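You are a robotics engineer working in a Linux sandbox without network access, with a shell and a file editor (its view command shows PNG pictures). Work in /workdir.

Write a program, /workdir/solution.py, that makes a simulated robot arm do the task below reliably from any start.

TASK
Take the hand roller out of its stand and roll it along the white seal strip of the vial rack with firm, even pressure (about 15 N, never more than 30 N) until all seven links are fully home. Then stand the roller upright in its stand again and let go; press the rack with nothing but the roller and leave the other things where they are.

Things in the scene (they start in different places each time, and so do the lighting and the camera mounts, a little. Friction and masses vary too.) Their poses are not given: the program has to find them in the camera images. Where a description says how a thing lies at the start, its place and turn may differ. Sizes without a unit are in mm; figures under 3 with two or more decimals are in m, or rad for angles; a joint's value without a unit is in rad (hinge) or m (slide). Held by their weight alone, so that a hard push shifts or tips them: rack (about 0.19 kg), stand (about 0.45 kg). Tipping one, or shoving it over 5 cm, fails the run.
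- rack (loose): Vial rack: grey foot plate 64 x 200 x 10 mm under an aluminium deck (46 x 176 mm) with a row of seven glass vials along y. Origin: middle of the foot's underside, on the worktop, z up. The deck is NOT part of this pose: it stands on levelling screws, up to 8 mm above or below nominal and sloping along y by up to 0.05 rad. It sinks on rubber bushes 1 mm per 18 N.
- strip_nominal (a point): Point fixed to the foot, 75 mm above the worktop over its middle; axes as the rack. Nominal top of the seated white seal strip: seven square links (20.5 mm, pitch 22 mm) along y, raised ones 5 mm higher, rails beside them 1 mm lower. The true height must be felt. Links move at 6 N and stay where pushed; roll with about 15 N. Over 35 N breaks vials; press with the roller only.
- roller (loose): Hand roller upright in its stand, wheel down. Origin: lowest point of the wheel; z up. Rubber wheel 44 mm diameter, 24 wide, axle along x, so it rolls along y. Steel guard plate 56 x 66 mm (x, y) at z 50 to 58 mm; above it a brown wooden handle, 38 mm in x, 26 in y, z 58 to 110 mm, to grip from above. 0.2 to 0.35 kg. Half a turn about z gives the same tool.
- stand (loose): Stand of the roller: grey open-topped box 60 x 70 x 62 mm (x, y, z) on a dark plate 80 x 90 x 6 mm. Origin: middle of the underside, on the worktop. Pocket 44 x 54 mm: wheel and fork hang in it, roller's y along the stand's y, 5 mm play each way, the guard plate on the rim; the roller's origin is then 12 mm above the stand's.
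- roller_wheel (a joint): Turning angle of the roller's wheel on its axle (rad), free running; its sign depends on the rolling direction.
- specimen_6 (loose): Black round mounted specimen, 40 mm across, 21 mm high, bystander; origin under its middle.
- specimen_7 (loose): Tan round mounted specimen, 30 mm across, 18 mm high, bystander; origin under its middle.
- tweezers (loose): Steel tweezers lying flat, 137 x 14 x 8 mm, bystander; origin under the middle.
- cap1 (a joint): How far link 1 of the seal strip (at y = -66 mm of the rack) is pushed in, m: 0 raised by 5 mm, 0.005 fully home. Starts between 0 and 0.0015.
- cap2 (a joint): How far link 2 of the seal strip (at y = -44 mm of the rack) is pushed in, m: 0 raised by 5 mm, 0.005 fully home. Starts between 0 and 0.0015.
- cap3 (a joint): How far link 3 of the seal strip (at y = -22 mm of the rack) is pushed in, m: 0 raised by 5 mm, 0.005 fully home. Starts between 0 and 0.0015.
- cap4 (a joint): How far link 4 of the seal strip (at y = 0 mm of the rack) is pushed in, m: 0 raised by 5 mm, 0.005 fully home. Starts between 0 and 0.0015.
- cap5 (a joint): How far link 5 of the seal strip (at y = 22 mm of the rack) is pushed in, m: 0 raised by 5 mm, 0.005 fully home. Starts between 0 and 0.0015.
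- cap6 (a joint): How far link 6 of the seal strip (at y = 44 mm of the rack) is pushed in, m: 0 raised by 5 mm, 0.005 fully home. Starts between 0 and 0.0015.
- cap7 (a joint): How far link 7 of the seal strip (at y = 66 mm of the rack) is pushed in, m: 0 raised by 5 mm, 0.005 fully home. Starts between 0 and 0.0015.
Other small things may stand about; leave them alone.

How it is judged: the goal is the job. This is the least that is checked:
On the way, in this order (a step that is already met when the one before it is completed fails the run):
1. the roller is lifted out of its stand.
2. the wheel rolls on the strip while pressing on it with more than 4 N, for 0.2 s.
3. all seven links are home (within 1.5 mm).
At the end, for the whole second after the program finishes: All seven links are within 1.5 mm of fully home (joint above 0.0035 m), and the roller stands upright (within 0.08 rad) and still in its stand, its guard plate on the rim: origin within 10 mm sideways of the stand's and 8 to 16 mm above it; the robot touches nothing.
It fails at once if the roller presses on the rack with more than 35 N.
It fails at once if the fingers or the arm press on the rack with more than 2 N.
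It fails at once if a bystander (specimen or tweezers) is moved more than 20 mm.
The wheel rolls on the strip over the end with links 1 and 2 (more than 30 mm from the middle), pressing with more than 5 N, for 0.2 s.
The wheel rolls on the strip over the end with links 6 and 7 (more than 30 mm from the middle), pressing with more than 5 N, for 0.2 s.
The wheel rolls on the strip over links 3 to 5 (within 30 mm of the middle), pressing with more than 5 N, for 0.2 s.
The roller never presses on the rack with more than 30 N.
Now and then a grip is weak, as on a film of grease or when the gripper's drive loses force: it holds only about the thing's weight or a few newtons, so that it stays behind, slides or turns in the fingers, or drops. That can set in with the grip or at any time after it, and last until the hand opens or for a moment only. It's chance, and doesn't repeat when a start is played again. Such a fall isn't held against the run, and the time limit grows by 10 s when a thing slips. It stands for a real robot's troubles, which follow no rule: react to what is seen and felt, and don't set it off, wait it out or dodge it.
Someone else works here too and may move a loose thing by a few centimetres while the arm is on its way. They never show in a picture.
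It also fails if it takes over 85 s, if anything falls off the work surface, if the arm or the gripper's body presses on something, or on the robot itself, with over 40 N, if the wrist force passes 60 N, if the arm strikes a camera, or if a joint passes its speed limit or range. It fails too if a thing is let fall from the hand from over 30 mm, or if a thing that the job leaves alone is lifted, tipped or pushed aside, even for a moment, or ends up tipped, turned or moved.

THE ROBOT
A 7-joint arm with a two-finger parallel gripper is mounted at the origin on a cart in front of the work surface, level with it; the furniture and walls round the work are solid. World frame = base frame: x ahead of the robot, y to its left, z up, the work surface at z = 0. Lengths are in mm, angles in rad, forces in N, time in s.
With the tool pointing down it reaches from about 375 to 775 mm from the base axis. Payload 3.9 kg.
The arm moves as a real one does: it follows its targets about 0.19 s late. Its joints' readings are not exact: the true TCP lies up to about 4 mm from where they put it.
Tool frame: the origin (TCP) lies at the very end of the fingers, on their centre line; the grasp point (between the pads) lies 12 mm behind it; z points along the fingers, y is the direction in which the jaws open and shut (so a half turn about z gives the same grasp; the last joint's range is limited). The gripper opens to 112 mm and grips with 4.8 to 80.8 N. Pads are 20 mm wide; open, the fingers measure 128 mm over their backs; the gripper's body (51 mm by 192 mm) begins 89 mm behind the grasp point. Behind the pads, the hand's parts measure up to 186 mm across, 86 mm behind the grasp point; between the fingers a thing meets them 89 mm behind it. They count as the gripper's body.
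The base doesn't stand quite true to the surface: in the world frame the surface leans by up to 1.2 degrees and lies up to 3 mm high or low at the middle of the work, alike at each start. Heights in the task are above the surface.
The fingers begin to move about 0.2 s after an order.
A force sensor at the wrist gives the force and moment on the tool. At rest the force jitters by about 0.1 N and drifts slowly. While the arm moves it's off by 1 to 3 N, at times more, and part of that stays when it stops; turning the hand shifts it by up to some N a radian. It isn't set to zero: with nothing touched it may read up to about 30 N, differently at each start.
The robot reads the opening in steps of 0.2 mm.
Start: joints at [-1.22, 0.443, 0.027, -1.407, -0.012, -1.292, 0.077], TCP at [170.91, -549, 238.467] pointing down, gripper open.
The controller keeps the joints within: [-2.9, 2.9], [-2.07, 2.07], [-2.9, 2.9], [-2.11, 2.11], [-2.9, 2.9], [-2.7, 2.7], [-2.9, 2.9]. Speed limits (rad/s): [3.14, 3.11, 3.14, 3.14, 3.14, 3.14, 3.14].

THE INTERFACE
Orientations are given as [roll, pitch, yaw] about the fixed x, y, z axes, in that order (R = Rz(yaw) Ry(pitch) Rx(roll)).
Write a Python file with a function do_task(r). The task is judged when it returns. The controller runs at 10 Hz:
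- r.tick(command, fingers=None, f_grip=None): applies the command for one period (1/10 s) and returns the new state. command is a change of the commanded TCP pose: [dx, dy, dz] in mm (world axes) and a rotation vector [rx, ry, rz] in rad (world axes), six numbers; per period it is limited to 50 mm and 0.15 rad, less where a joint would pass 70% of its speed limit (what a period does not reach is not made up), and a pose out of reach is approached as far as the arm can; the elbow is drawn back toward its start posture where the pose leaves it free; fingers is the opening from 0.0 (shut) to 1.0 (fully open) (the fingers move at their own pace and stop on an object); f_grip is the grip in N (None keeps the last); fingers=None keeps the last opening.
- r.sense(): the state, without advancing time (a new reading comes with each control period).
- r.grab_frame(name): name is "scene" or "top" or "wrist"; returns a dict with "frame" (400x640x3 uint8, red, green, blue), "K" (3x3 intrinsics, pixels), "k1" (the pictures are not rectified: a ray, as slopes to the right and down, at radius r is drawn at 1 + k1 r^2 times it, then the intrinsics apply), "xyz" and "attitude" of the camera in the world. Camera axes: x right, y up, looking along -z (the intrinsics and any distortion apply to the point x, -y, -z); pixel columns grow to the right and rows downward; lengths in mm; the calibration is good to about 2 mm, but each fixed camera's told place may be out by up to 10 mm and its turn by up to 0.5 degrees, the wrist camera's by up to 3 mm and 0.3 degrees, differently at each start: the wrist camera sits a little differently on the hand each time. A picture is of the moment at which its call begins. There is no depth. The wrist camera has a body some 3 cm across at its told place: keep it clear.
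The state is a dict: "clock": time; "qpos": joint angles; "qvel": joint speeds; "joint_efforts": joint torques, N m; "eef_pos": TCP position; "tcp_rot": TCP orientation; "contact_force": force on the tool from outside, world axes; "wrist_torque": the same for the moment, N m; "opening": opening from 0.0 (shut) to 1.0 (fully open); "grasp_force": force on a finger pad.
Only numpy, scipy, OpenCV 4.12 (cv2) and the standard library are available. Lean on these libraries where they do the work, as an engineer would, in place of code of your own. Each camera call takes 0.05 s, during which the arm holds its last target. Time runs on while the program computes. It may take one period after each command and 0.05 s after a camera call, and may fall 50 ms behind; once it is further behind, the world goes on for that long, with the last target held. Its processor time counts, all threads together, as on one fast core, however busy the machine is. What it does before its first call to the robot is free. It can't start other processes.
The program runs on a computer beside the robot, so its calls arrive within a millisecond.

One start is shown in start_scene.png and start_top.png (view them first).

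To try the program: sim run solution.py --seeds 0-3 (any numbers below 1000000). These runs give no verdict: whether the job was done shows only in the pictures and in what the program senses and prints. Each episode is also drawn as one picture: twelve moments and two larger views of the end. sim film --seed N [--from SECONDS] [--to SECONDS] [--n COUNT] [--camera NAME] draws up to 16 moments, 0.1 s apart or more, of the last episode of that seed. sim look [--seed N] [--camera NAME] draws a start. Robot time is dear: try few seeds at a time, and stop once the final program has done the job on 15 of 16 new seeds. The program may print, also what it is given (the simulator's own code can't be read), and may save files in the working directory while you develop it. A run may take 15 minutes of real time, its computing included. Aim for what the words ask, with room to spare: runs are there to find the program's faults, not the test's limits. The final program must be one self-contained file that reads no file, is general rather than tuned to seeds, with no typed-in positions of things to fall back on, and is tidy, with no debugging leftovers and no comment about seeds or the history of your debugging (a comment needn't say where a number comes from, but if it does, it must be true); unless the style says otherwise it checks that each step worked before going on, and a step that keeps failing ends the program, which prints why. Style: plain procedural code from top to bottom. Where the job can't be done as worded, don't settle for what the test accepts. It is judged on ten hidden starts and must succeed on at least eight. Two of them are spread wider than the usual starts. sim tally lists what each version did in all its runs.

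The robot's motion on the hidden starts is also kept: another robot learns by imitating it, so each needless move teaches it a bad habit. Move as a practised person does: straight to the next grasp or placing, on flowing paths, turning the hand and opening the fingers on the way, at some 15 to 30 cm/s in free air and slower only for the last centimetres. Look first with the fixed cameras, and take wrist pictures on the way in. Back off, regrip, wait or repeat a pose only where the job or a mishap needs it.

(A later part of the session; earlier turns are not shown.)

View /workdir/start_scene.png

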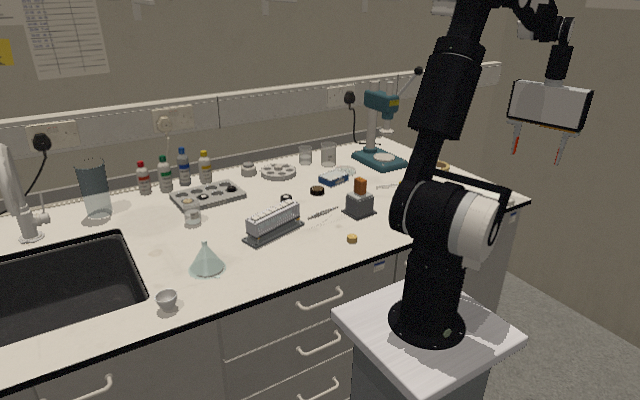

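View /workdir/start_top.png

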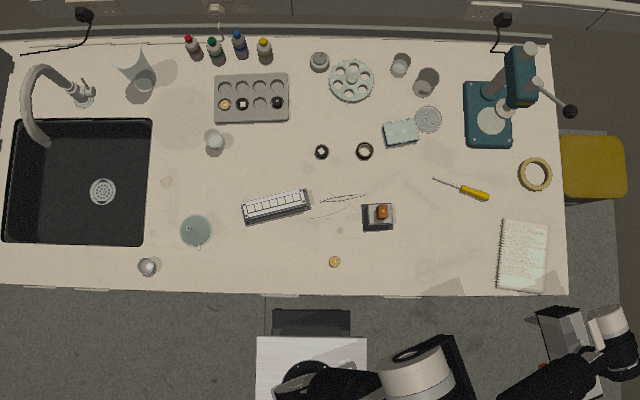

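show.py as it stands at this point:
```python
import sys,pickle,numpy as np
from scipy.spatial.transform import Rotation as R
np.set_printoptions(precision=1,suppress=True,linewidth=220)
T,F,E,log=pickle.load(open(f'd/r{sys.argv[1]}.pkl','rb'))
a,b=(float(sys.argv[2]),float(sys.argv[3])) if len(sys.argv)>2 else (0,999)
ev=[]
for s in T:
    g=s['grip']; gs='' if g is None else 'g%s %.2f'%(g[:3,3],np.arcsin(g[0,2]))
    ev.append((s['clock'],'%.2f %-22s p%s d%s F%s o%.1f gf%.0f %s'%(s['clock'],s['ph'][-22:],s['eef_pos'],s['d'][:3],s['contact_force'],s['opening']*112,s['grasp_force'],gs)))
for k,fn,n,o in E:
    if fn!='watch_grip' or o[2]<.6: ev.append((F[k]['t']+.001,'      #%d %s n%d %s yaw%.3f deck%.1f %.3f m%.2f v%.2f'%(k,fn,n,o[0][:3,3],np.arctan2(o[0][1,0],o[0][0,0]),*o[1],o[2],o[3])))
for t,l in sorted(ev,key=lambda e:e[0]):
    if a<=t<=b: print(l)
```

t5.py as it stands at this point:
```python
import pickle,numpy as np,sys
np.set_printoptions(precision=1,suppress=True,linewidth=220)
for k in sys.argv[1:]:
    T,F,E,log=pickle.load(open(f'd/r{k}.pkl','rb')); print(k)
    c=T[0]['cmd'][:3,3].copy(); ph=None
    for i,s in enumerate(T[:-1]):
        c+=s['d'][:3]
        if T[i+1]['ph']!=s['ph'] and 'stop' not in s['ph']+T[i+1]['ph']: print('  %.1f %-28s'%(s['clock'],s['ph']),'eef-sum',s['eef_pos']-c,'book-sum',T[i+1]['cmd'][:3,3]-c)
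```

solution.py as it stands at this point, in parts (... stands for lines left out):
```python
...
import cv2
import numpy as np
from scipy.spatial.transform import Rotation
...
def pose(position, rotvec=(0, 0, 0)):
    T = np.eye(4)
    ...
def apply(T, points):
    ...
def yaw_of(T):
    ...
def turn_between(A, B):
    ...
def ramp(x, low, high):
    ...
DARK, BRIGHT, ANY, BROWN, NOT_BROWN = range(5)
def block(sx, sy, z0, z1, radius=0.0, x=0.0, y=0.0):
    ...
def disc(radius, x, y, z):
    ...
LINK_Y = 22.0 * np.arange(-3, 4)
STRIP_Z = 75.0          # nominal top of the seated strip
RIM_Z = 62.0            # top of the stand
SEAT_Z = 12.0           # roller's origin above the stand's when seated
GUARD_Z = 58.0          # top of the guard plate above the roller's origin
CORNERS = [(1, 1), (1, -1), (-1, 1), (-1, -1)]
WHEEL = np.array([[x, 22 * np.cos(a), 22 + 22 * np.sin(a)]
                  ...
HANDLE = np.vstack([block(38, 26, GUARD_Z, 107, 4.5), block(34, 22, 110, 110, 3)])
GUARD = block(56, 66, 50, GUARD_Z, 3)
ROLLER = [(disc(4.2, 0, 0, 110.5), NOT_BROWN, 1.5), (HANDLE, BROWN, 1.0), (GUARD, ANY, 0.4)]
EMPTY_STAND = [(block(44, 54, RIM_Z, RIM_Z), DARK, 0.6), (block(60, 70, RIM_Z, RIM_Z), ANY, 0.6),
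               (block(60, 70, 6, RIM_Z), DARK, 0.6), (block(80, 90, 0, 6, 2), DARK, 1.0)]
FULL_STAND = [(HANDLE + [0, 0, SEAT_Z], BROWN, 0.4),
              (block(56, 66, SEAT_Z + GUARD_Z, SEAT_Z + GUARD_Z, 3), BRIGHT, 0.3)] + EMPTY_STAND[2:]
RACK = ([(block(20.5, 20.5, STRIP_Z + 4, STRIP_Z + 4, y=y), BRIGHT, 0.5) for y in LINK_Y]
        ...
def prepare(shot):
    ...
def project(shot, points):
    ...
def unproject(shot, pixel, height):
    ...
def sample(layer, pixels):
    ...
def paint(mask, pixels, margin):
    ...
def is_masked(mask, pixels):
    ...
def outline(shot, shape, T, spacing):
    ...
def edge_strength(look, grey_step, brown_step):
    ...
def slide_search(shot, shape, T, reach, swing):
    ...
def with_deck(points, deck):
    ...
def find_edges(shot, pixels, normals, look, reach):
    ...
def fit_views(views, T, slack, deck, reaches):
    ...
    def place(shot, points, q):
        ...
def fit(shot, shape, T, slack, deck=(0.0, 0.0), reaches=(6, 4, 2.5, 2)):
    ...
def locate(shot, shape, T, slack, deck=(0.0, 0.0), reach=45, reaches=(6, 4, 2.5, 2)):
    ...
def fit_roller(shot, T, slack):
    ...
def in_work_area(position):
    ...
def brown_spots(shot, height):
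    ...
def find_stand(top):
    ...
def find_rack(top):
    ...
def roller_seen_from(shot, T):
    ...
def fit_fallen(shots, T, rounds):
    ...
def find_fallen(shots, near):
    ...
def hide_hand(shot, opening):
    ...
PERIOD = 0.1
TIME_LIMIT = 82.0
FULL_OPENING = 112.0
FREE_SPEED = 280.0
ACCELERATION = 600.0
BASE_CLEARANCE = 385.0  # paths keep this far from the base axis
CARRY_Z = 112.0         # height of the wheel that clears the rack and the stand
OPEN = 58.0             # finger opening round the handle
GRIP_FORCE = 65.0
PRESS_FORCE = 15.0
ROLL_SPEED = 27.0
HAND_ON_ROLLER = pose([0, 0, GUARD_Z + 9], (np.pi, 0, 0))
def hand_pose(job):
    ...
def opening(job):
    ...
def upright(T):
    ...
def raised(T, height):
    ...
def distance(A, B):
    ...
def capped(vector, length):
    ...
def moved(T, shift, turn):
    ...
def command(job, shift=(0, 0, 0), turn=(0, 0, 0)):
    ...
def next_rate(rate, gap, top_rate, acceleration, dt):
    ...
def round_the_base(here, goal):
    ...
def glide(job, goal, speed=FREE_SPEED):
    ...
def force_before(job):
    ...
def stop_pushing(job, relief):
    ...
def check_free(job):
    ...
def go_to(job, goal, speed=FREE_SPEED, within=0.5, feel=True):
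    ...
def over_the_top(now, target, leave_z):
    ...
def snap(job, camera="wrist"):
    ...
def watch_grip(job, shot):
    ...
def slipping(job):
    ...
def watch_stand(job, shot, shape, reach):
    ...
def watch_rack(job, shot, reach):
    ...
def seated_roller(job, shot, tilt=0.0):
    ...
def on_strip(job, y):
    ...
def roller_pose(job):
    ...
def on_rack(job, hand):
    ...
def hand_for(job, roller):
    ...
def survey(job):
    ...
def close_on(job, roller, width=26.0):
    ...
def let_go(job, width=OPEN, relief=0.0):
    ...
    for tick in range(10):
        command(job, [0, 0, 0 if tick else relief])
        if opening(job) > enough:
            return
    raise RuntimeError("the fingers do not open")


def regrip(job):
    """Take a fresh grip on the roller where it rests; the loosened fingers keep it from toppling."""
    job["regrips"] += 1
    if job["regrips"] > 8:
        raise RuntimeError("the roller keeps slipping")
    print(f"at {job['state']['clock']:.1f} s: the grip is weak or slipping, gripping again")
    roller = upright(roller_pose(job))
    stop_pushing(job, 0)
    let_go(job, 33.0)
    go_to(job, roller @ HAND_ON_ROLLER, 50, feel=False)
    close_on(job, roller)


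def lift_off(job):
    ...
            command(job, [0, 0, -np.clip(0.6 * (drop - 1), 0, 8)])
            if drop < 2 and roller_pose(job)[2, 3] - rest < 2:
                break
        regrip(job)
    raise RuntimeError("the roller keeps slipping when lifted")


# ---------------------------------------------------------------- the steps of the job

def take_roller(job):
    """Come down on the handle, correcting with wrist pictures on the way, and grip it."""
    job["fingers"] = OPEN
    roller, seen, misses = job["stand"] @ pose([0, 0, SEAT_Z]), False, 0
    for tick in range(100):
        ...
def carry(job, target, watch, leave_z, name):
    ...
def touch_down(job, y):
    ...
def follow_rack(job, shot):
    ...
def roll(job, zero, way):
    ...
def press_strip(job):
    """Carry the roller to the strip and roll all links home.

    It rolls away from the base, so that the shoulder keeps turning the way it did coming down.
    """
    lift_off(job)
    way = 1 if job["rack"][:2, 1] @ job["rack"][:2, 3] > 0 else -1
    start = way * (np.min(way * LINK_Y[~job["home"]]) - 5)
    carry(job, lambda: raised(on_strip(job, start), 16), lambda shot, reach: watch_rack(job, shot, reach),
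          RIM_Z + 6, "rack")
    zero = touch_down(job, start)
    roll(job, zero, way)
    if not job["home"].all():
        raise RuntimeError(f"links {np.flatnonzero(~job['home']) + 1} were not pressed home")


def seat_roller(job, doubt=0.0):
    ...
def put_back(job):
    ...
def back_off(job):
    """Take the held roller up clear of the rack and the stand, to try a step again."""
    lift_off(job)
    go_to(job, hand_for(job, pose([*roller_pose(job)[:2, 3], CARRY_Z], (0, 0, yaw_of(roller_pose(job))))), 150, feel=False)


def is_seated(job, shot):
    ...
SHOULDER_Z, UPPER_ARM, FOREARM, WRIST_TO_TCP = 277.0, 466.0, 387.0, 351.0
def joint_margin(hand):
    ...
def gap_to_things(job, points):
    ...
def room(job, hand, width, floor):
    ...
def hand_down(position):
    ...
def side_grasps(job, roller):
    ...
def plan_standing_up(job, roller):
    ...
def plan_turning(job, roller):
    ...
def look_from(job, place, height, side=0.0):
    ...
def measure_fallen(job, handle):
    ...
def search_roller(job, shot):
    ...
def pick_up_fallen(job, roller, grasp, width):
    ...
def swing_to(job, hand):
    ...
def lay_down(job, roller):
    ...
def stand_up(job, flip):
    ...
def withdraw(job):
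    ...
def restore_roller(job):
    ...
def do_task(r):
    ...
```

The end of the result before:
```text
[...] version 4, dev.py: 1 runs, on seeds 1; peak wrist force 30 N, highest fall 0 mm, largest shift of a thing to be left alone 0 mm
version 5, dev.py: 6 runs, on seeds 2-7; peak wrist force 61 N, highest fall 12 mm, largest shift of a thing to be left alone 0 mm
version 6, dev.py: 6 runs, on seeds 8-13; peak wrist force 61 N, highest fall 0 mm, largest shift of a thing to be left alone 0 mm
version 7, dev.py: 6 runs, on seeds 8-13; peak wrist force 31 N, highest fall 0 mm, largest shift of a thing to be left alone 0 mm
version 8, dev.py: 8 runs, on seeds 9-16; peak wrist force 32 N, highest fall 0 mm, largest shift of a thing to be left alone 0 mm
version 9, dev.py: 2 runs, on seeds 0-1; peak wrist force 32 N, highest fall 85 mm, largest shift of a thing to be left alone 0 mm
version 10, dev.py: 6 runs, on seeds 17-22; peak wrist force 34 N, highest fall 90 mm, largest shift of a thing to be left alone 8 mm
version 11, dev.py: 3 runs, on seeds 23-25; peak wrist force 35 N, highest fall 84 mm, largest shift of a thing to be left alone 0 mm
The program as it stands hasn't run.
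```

```bash
cd /workdir && sed -n 360,440p p2.py; python3 show.py 24 4 20 | grep -E "lift_off|regrip" ; python3 show.py 25 4 22 | grep -E "lift_off|regrip"
```

```bash
cd /workdir && sim film --seed 23 --from 15.8 --to 18.2 --n 12
```

```text
    raise RuntimeError(f"the {name} could not be reached")


def touch_down(job, y):
    """Lower the wheel until it is felt on the strip. Returns the force reading that means no pressure."""
    creep = 0.5 if job["touched"] else 1.1      # a raised link gives way, a seated one does not
    for tick in range(80):
        shot = snap(job) if tick % 3 == 1 else None
        goal = hand_for(job, on_strip(job, y))
        gap = (goal - job["command"])[:3, 3]
        if np.linalg.norm(gap[:2]) > 5:         # the rack has been moved
            glide(job, raised(goal, 22), 120)
        else:
            down = np.clip(0.35 * (-gap[2] - 8), creep, 7)
            command(job, [*capped(gap[:2], 1.0), -down], capped(turn_between(job["command"], goal), 0.01))
        height = (hand_pose(job) - goal)[2, 3]
        if height > 18:
            check_free(job)
        elif job["forces"][-1][2] - force_before(job)[2] > 3.2:
            job["touched"] = True
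            return force_before(job)[2]
        if height < -14:
            break
        if shot:
            watch_rack(job, shot, 45)
    raise RuntimeError("the strip was not felt under the wheel")


def follow_rack(job, shot):
    """Notice if the rack slides under the wheel."""
    for reach in (10, 45):
        T, _, match, _ = locate(shot, RACK, job["rack"], [5, 5, 0, 0, 0, 0.05], job["deck"], reach)
        if match > 0.42:
            if distance(T, job["rack"]) > 2.5:
                job["rack"] = T
            return


def roll(job, zero, way):
    """Roll along the rack's y (way = +1 or -1) at even pressure, past the last link that is not yet home.

    A link gives way at 6 N, so it is home once the wheel has pressed on its middle with twice that.
    The wheel keeps creeping while the pressure builds, as joints at rest stick and then jerk.
    """
    end = np.max(way * LINK_Y[~job["home"]]) + 1
    slope = 0.8 * way * (job["deck"][1] + job["rack"][2, 1])
    speed, last_error, shoulder = 0.0, None, job["state"]["qpos"][1]
    for tick in range(200):
        press = job["forces"][-1][2] - zero
        x, y, z = on_rack(job, hand_pose(job))
        if abs(x) > 8 or z < STRIP_Z - 22:
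            raise RuntimeError("the wheel is off the strip")
        if press > 12:
            job["home"] |= np.abs(LINK_Y - y) < 6
        if slipping(job) and press > 2:
            regrip(job)
            speed, last_error = 0.0, None
            continue
        if way * y > end - 3 and press > 12:
            return
        shot = snap(job) if tick % 5 == 2 else None

        error = press - PRESS_FORCE
        wanted = 6 + (ROLL_SPEED - 6) * ramp(-abs(error), -6, -3)
        if press < 3 or (~job["home"] & (np.abs(way * (y - LINK_Y) - 3) < 3) & (press < 12)).any():
            wanted = 0.0                        # wait for the pressure rather than leave a link behind
        speed = np.clip(wanted, speed - 7, speed + 3)
        step = np.clip(end + 8 - way * on_rack(job, job["command"])[1], 0, speed * job["cycle"])
        slope = np.clip(slope + 0.0004 * np.clip(error, -5, 5) * step, -0.07, 0.07)
        rise = 0.04 * error + 0.05 * (error - np.clip(error, -4, 4)) + slope * step
        rise += 0.06 * (error - last_error) if last_error is not None else 0.0
        if abs(job["state"]["qpos"][1] - shoulder) < 1.5e-4 and abs(error) > 2:
            # The shoulder sticks while the hand is between 2.5 mm below and 1.5 mm above its command.
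            sag = (job["command"] - hand_pose(job))[2, 3]
            rise += np.clip(0.2 * error, -np.clip(1.5 + sag, 0, 0.8), np.clip(2.5 - sag, 0, 0.8))
        last_error, shoulder = error, job["state"]["qpos"][1]
        heading = yaw_of(job["rack"])
        command(job, [-np.sin(heading) * way * step, np.cos(heading) * way * step, np.clip(rise, -0.6 if press > 3 else -0.45, 2.0)])
        if shot:
            follow_rack(job, shot)
    raise RuntimeError("the wheel does not get along the strip")
4.61 press_strip/lift_off   p[409.2 218.6  79.7] d[0.  0.  8.2] F[-1.5 -2.4  0.5] o25.6 gf65 g[-0.9 -2.2 70.6] 0.00
4.71 press_strip/lift_off   p[409.  218.9  81.2] d[0.  0.  5.5] F[-1.3 -1.8 -0. ] o25.6 gf65 g[-0.9 -2.2 70.6] 0.00
4.81 press_strip/lift_off   p[408.3 218.3  85.4] d[0.  0.  5.5] F[-1.3 -2.2  2.5] o26.5 gf65 g[-0.9 -2.2 70.6] 0.00
5.01 press_strip/lift_off   p[409.3 218.5  96.4] d[ 0.  0. -6.] F[-0.9 -2.6  3.5] o26.5 gf65 g[-0.2 -2.1 79.3] -0.02
5.16 press_strip/lift_off   p[408.8 218.   96.8] d[ 0.  0. -0.] F[-1.7 -2.2  3.3] o26.5 gf65 g[-1.5 -2.  89. ] -0.01
5.26 ff/regrip/stop_pushing p[409.1 218.2  96.8] d[-0.2 -0.8  4.1] F[-0.9 -1.9  2.8] o26.5 gf65 g[-1.5 -2.  89. ] -0.01
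5.36 lift_off/regrip/let_go p[409.2 218.1  97.3] d[0. 0. 0.] F[-1.1 -2.2  2.7] o26.5 gf0 
5.46 lift_off/regrip/let_go p[410.  218.4  98.1] d[0. 0. 0.] F[-1.4 -2.4  2.3] o26.5 gf0 
5.56 lift_off/regrip/let_go p[410.2 218.5  98.3] d[0. 0. 0.] F[-1.3 -2.2  2.8] o31.7 gf0 
5.66 lift_off/regrip/let_go p[409.5 218.1  97.9] d[0. 0. 0.] F[-1.2 -2.5  2.7] o32.9 gf0 
5.76 _strip/lift_off/regrip p[409.2 217.9  97.5] d[-0.2  0.5 -5. ] F[-1.  -2.6  3.5] o32.9 gf0 
5.86 _strip/lift_off/regrip p[408.  217.2  95.5] d[-0.2  0.5 -5. ] F[-1.4 -1.9  3. ] o32.9 gf0 
5.96 _strip/lift_off/regrip p[409.  218.4  92.1] d[-0.2  0.5 -5. ] F[-1.2 -2.6  3.3] o32.9 gf0 
6.06 _strip/lift_off/regrip p[410.4 220.   88. ] d[-0.2  0.5 -5. ] F[-0.8 -2.2  3.4] o32.9 gf0 
6.16 _strip/lift_off/regrip p[409.7 220.1  82.8] d[-0.1  0.2 -2.1] F[-1.6 -2.9  2.4] o32.9 gf0 
6.26 ft_off/regrip/close_on p[408.6 219.9  78.5] d[0. 0. 0.] F[-1.5 -2.8  3.2] o32.9 gf0 
6.36 ft_off/regrip/close_on p[408.2 219.9  76.5] d[0. 0. 0.] F[-1.5 -2.5  2.9] o32.9 gf0 
6.46 ft_off/regrip/close_on p[407.9 219.6  75.8] d[0. 0. 0.] F[-1.4 -2.   6.2] o25.8 gf63 
6.61 press_strip/lift_off   p[407.7 219.5  75.7] d[0.  0.  8.2] F[ 0.4 -1.7  7.7] o25.6 gf65 g[ 0.2 -1.9 67.4] -0.00
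6.71 press_strip/lift_off   p[406.3 218.9  76. ] d[0.  0.  5.5] F[-1.3 -2.3  0.6] o25.6 gf65 g[ 0.2 -1.9 67.4] -0.00
6.81 press_strip/lift_off   p[404.9 218.   79.3] d[0.  0.  5.5] F[-1.8 -2.5 -0.9] o25.6 gf65 g[ 0.2 -1.9 67.4] -0.00
6.91 press_strip/lift_off   p[406.3 218.8  86.2] d[0.  0.  5.5] F[-0.3 -2.2  0.5] o25.6 gf65 g[ 0.2 -1.9 67.4] -0.00
17.21 put_back/lift_off      p[ 441.9 -352.5  143.7] d[0.  0.  5.5] F[-1.9 -2.9 12.8] o25.6 gf65 g[ 0.2 -1.9 67.4] -0.00
17.31 put_back/lift_off      p[ 441.8 -353.7  144.7] d[0.  0.  5.5] F[-1.3 -2.5  2.2] o25.6 gf65 g[ 0.2 -1.9 67.4] -0.00
17.41 put_back/lift_off      p[ 441.8 -353.5  147.1] d[0.  0.  5.5] F[-1.4 -2.4  2.6] o26.5 gf65 g[ 0.2 -1.9 67.4] -0.00
17.51 put_back/lift_off      p[ 442.  -353.9  150.7] d[0.  0.  5.5] F[-1.2 -2.3  2.4] o26.5 gf65 g[ 0.2 -1.9 67.4] -0.00
17.71 put_back/lift_off      p[ 443.3 -355.   162. ] d[ 0.  0. -8.] F[-0.6 -2.8  4.1] o26.5 gf65 g[ 0.1 -1.9 71.9] -0.00
17.86 put_back/lift_off      p[ 443.8 -355.3  162.6] d[ 0.  0. -0.] F[-0.8 -2.   2.9] o26.5 gf65 g[-1.8 -2.4 81.5] 0.01
18.01 put_back/lift_off      p[ 444.6 -355.7  161.5] d[ 0.  0. -0.] F[-0.8 -2.2  3. ] o26.5 gf65 g[-1.8 -2.4 81.5] 0.01
18.16 put_back/lift_off      p[ 444.  -355.6  160.6] d[ 0.  0. -0.] F[-0.8 -2.2  3.1] o26.5 gf65 g[-4.  -3.3 84.5] 0.01
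18.26 ff/regrip/stop_pushing p[ 443.9 -355.5  160.3] d[ 0.6 -0.8  2.8] F[-0.8 -2.2  2.9] o26.5 gf65 g[-4.  -3.3 84.5] 0.01
18.36 lift_off/regrip/let_go p[ 443.9 -355.7  160.3] d[0. 0. 0.] F[-1.  -2.3  2.8] o26.5 gf0 
18.46 lift_off/regrip/let_go p[ 443.9 -355.8  160.2] d[0. 0. 0.] F[-0.7 -2.4  2.8] o26.5 gf0 
18.56 lift_off/regrip/let_go p[ 443.1 -355.4  160.2] d[0. 0. 0.] F[-0.7 -1.8  2.9] o31.7 gf0 
18.66 lift_off/regrip/let_go p[ 443.3 -355.6  160.6] d[0. 0. 0.] F[-0.4 -2.2  3. ] o32.9 gf0 
18.76 t_back/lift_off/regrip p[ 443.7 -355.8  160.9] d[-1.2  0.7 -4.8] F[-0.5 -2.4  2.8] o32.9 gf0 
18.86 t_back/lift_off/regrip p[ 443.7 -356.3  160.8] d[-1.2  0.7 -4.8] F[-0.4 -2.5  4. ] o32.9 gf0 
18.96 t_back/lift_off/regrip p[ 443.3 -356.9  157.9] d[-1.2  0.7 -4.8] F[-0.4 -2.4  3.9] o32.9 gf0 
19.06 t_back/lift_off/regrip p[ 441.5 -355.9  152.8] d[-0.8  0.5 -3.1] F[-0.8 -2.3  2.8] o32.9 gf0 
19.16 ft_off/regrip/close_on p[ 440.3 -354.7  148. ] d[0. 0. 0.] F[-0.8 -2.6  3. ] o32.9 gf0 
19.26 ft_off/regrip/close_on p[ 439.8 -354.   145.3] d[0. 0. 0.] F[-0.5 -2.7  2.8] o32.9 gf0 
19.36 ft_off/regrip/close_on p[ 439.6 -353.8  144.4] d[0. 0. 0.] F[-0.7 -2.   3.6] o25.8 gf63 
19.51 put_back/lift_off      p[ 439.5 -354.1  144.2] d[0.  0.  8.2] F[-0.8 -2.5  5.4] o25.6 gf65 g[ 1.9 -2.1 67.2] -0.00
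19.61 put_back/lift_off      p[ 439.2 -353.4  144.2] d[0.  0.  5.5] F[ 1.4 -2.9  5.5] o25.6 gf65 g[ 1.9 -2.1 67.2] -0.00
19.71 put_back/lift_off      p[ 437.3 -351.5  146.3] d[0.  0.  5.5] F[-0.9 -1.9 -0.3] o25.6 gf65 g[ 1.9 -2.1 67.2] -0.00
19.81 put_back/lift_off      p[ 438.  -351.9  153.1] d[0.  0.  5.5] F[-1.2 -2.9 -0.1] o25.6 gf65 g[ 1.9 -2.1 67.2] -0.00
4.04 lift_off/regrip/let_go p[ 467.8 -330.6  103.1] d[0. 0. 0.] F[ 0.9 -5.3  0.2] o31.7 gf0 
4.14 lift_off/regrip/let_go p[ 467.5 -330.4  103.5] d[0. 0. 0.] F[ 0.6 -5.8  0.4] o32.9 gf0 
4.24 _strip/lift_off/regrip p[ 467.1 -330.2  102.8] d[ 0.   0.3 -5. ] F[ 0.6 -5.4  0.7] o32.9 gf0 
4.34 _strip/lift_off/regrip p[ 466.1 -329.6  100.7] d[ 0.   0.3 -5. ] F[-0.  -5.6  1.2] o32.9 gf0 
4.44 _strip/lift_off/regrip p[ 467.3 -330.2   97.3] d[ 0.   0.3 -5. ] F[ 0.6 -4.8  1. ] o32.9 gf0 
4.54 _strip/lift_off/regrip p[ 468.4 -330.5   92.8] d[ 0.   0.3 -5. ] F[ 1.3 -4.9  0.8] o32.9 gf0 
4.64 _strip/lift_off/regrip p[ 467.6 -329.7   87.3] d[ 0.   0.  -0.9] F[ 0.3 -5.6 -0. ] o32.9 gf0 
4.74 ft_off/regrip/close_on p[ 466.9 -329.1   83.5] d[0. 0. 0.] F[ 0.4 -5.1  0.1] o32.9 gf0 
4.84 ft_off/regrip/close_on p[ 466.8 -328.9   81.9] d[0. 0. 0.] F[ 0.5 -5.3  0.3] o32.9 gf0 
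4.94 ft_off/regrip/close_on p[ 466.7 -329.    81.5] d[0. 0. 0.] F[-0.9 -4.6  7.8] o25.8 gf64 
5.09 press_strip/lift_off   p[ 466.5 -328.9   81.5] d[0.  0.  8.2] F[ 1.2 -6.2  4. ] o25.6 gf65 g[ 1.1 -1.2 68.5] -0.02
5.19 press_strip/lift_off   p[ 465.7 -328.2   81.7] d[0.  0.  5.5] F[ 0.8 -5.5 -1. ] o25.6 gf65 g[ 1.1 -1.2 68.5] -0.02
5.29 press_strip/lift_off   p[ 464. -327.   84.] d[0.  0.  5.5] F[ 0.7 -6.1 -2.3] o25.6 gf65 g[ 1.1 -1.2 68.5] -0.02
5.39 press_strip/lift_off   p[ 464.7 -327.3   90.6] d[0.  0.  5.5] F[ 1.2 -5.  -2.2] o25.6 gf65 g[ 1.1 -1.2 68.5] -0.02
16.04 put_back/lift_off      p[494.    5.3 142.5] d[0.  0.  5.5] F[-0.4 -5.3 11. ] o25.6 gf65 g[ 0.9 -0.9 67.3] -0.01
16.14 put_back/lift_off      p[494.    3.5 143.4] d[0.  0.  5.5] F[ 1.6 -5.3  1.6] o25.6 gf65 g[ 0.9 -0.9 67.3] -0.01
16.24 put_back/lift_off      p[492.8   2.3 145.3] d[ 0.  -0.   5.5] F[ 0.7 -5.7  0.1] o26.5 gf65 g[ 0.9 -0.9 67.3] -0.01
16.34 put_back/lift_off      p[493.3   1.1 150.1] d[ 0.  -0.   5.5] F[ 0.4 -4.8 -0.2] o26.5 gf65 g[ 0.9 -0.9 67.3] -0.01
16.54 put_back/lift_off      p[495.1  -0.6 161.8] d[ 0.  0. -8.] F[ 0.5 -5.5  0.6] o26.5 gf65 g[ 1.9 -1.6 74.5] -0.02
16.69 put_back/lift_off      p[495.7  -1.1 162.2] d[ 0.  0. -0.] F[ 0.2 -5.   0.5] o26.5 gf65 g[ 0.2 -2.8 83.5] -0.00
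16.84 put_back/lift_off      p[496.9  -2.  161.5] d[ 0.  0. -0.] F[ 0.3 -5.4  1.8] o26.5 gf65 g[-1.  -3.2 87. ] 0.00
16.94 ff/regrip/stop_pushing p[496.5  -2.2 160.9] d[ 1.5 -1.1  4.6] F[ 0.1 -5.4  1.1] o26.5 gf65 g[-1.  -3.2 87. ] 0.00
17.04 lift_off/regrip/let_go p[496.6  -2.5 160.9] d[0. 0. 0.] F[ 0.6 -5.6  1.2] o26.5 gf1 
17.14 lift_off/regrip/let_go p[495.7  -2.5 160.9] d[0. 0. 0.] F[ 0.2 -5.5 -0.3] o26.5 gf0 
17.24 lift_off/regrip/let_go p[496.1  -2.5 161.6] d[0. 0. 0.] F[ 0.7 -5.2  0.4] o31.7 gf0 
17.34 lift_off/regrip/let_go p[496.5  -2.5 161.7] d[0. 0. 0.] F[ 0.5 -5.3  0.3] o32.9 gf0 
17.44 t_back/lift_off/regrip p[496.6  -2.4 161.7] d[-0.4  0.8 -4.9] F[ 0.3 -5.   0.1] o32.9 gf0 
17.54 t_back/lift_off/regrip p[497.9  -3.  161.1] d[-0.4  0.8 -4.9] F[ 1.  -5.4  0.7] o32.9 gf0 
17.64 t_back/lift_off/regrip p[497.8  -3.6 157.6] d[-0.4  0.8 -4.9] F[ 0.6 -5.7  0.5] o32.9 gf0 
17.74 t_back/lift_off/regrip p[496.7  -3.1 152.4] d[-0.4  0.8 -4.9] F[ 0.8 -5.9  0.6] o32.9 gf0 
17.84 ft_off/regrip/close_on p[495.9  -1.7 147.3] d[0. 0. 0.] F[ 0.9 -5.5  0.3] o32.9 gf0 
17.94 ft_off/regrip/close_on p[495.3  -0.5 144.1] d[0. 0. 0.] F[ 0.3 -6.   0.5] o32.9 gf0 
18.04 ft_off/regrip/close_on p[495.3   0.2 143.1] d[0. 0. 0.] F[ 0.4 -5.7  1.5] o25.8 gf64 
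18.19 put_back/lift_off      p[495.2   0.9 142.8] d[0.  0.  8.2] F[ 0.3 -5.8  3.3] o25.6 gf65 g[-1.1 -1.5 67.2] -0.00
18.29 put_back/lift_off      p[494.6   1.  142.9] d[0.  0.  5.5] F[ 2.3 -5.8  2.4] o25.6 gf65 g[-1.1 -1.5 67.2] -0.00
18.39 put_back/lift_off      p[492.1   1.1 145.7] d[0.  0.  5.5] F[ 0.2 -5.9 -2.4] o25.6 gf65 g[-1.1 -1.5 67.2] -0.00
18.49 put_back/lift_off      p[493.3   1.1 152.7] d[0.  0.  5.5] F[ 0.9 -5.1 -2. ] o25.6 gf65 g[-1.1 -1.5 67.2] -0.00
```

```text
picture: /workdir/pics/part_2_23.png
```

View /workdir/pics/part_2_23.png

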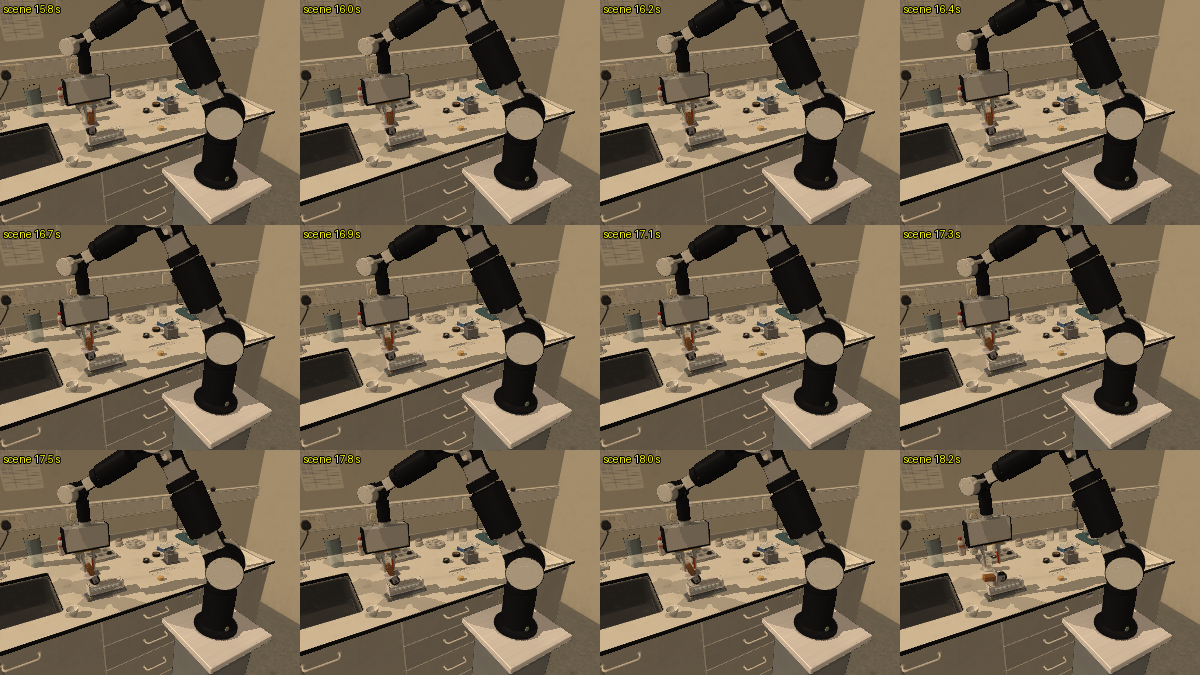

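```bash
cd /workdir && python3 - <<'E'
s=open('p2.py').read()
a=s.index('def regrip(job):'); b=s.index('# ---------------------------------------------------------------- the steps of the job')
s=s[:a]+'''def on_its_wheel(job, height):
    """Whether a roller resting at this height stands on its wheel, rather than hanging in the stand."""
    return height > job["seat_z"] + 30


def regrip(job):
    """Take a fresh grip on the roller where it rests; the loosened fingers keep it from toppling."""
    job["regrips"] += 1
    if job["regrips"] > 8:
        raise RuntimeError("the roller keeps slipping")
    print(f"at {job['state']['clock']:.1f} s: the grip is weak or slipping, gripping again")
    roller = upright(roller_pose(job))
    goal = roller @ HAND_ON_ROLLER
    if on_its_wheel(job, roller[2, 3]):         # it will lean, and the fingertips must not land on its guard
        goal[2, 3] = max(goal[2, 3], hand_pose(job)[2, 3] - 2)
    stop_pushing(job, 0)
    let_go(job, 33.0)
    go_to(job, goal, 50, feel=False)
    close_on(job, roller)


def set_back(job, start, rest):
    """Lower the roller to the height rest. On its wheel, also slide the closed fingers down to the height start."""
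    free = job["forces"][-1][2]
    for _ in range(40):
        snap(job)
        hanging = (job["command"] @ job["grip"])[2, 3] - rest
        shallow = on_its_wheel(job, rest) and job["command"][2, 3] > start + 1
        command(job, [0, 0, -np.clip(0.6 * (hanging - 1), 1.0 if shallow else 0.0, 8)])
        rests = hanging < 2 and roller_pose(job)[2, 3] - rest < 2
        if (rests and not shallow) or job["forces"][-1][2] - free > 8:
            return


def lift_off(job):
    """Start lifting gently and see that the roller comes along; if not, set it back and grip again."""
    if roller_pose(job)[2, 3] > CARRY_Z - 10:
        return
    for _ in range(3):
        start, rest = hand_pose(job)[2, 3], roller_pose(job)[2, 3]
        goal = raised(job["command"], 40)
        for _ in range(12):
            glide(job, goal, 55)
            risen = hand_pose(job)[2, 3] - start > 5
            if risen:
                snap(job)
            if risen or slipping(job):
                break
        if not slipping(job):
            return
        set_back(job, start, rest)
        regrip(job)
    raise RuntimeError("the roller keeps slipping when lifted")


'''+s[b:]
s=s.replace('''        command(job, [-np.sin(heading) * way * step, np.cos(heading) * way * step, np.clip(rise, -0.6 if press > 3 else -0.45, 2.0)])
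''','''        rise = np.clip(rise, -0.6 if press > 3 else -0.45, 2.0)
        command(job, [-np.sin(heading) * way * step, np.cos(heading) * way * step, rise])
''')
s=s.replace('''carry(job, lambda: raised(on_strip(job, start), 16), lambda shot, reach: watch_rack(job, shot, reach),
          RIM_Z + 6, "rack")''','''carry(job, lambda: raised(on_strip(job, start), 16),
          lambda shot, reach: watch_rack(job, shot, reach), RIM_Z + 6, "rack")''')
s=s.replace('''    go_to(job, hand_for(job, pose([*roller_pose(job)[:2, 3], CARRY_Z], (0, 0, yaw_of(roller_pose(job))))), 150, feel=False)
''','''    roller = roller_pose(job)
    go_to(job, hand_for(job, pose([*roller[:2, 3], CARRY_Z], (0, 0, yaw_of(roller)))), 150, feel=False)
''')
open('p2.py','w').write(s)
E
cat > t11.py <<'E'
import pickle,numpy as np,time
exec(open('p1.py').read())
for k in range(1,26):
    try: T,F,E,log=pickle.load(open(f'd/r{k}.pkl','rb'))
    except Exception as e: continue
    top=prepare(dict(F[0])); t=time.process_time(); S=find_stand(top); dt=time.process_time()-t
    true=[s for s in T if s['grip'] is not None][0]['stand']
    out=[]
    for q in (0,np.pi/2):
        G=slide_search(top,FULL_STAND,S@pose([0,0,0],(0,0,q)),10,.1)
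        G,_,m,_=fit(top,FULL_STAND,G,[10,10,0,0,0,.2],reaches=(2.5,2,2))
        mh=fit(top,FULL_STAND[:1],G,[2,2,0,0,0,.01],reaches=(2,))[2]
        out+=[m,mh]
    print(k,np.round(out,2),'yaw err %.3f'%((yaw_of(S)-yaw_of(true)+np.pi/2)%np.pi-np.pi/2),'t %.3f'%dt, 'yaw %.2f'%yaw_of(true), true[:2,3].round())
E
python3 t11.py
```

```text
1 [0.74 0.   0.65 0.  ] yaw err -0.025 t 0.058 yaw -0.04 [500.  85.]
2 [0.8  0.   0.51 0.  ] yaw err -0.011 t 0.056 yaw -0.25 [ 546. -103.]
3 [0.82 0.   0.52 0.  ] yaw err -0.013 t 0.055 yaw -0.19 [522.  56.]
4 [0.89 0.   0.63 0.  ] yaw err -0.030 t 0.053 yaw -0.18 [ 517. -282.]
5 [0.85 0.   0.68 0.  ] yaw err -0.011 t 0.052 yaw -0.26 [457. 222.]
6 [0.69 0.   0.34 0.  ] yaw err 0.004 t 0.051 yaw 0.23 [588. 102.]
7 [0.86 0.   0.69 0.  ] yaw err -0.019 t 0.052 yaw 0.22 [ 526. -257.]
8 [0.77 0.   0.61 0.  ] yaw err -0.012 t 0.054 yaw -0.07 [ 440. -103.]
9 [0.84 0.   0.67 0.  ] yaw err -0.020 t 0.052 yaw -0.07 [ 505. -264.]
10 [0.84 0.   0.66 0.  ] yaw err -0.013 t 0.050 yaw -0.18 [491. 217.]
11 [0.9  0.   0.68 0.  ] yaw err -0.002 t 0.052 yaw -0.21 [ 570. -233.]
12 [0.76 0.   0.68 0.  ] yaw err -0.022 t 0.054 yaw -0.22 [397. 212.]
13 [0.92 0.   0.59 0.  ] yaw err -0.012 t 0.052 yaw -0.29 [655. 216.]
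14 [0.77 0.   0.74 0.  ] yaw err 0.004 t 0.055 yaw 0.14 [619. 190.]
15 [0.82 0.   0.66 0.  ] yaw err -0.013 t 0.053 yaw -0.08 [ 480. -239.]
16 [0.8  0.   0.68 0.  ] yaw err -0.011 t 0.054 yaw 0.23 [625. 170.]
17 [0.81 0.   0.61 0.  ] yaw err -0.017 t 0.071 yaw 0.02 [583. 231.]
18 [0.83 0.   0.6  0.  ] yaw err -0.010 t 0.064 yaw 0.05 [419. 221.]
19 [0.69 0.   0.54 0.  ] yaw err -0.020 t 0.055 yaw 0.21 [ 384. -170.]
20 [0.7  0.   0.46 0.  ] yaw err -0.019 t 0.063 yaw 0.31 [547.  83.]
21 [0.71 0.   0.5  0.  ] yaw err -0.021 t 0.053 yaw -0.22 [ 559. -215.]
22 [0.75 0.   0.52 0.  ] yaw err -0.016 t 0.055 yaw 0.14 [547. 156.]
23 [0.76 0.   0.62 0.  ] yaw err -0.032 t 0.055 yaw -0.16 [ 584. -184.]
24 [0.74 0.   0.65 0.  ] yaw err -0.014 t 0.097 yaw -0.23 [411. 218.]
25 [0.69 0.   0.53 0.  ] yaw err -0.007 t 0.057 yaw 0.18 [ 471. -330.]
```

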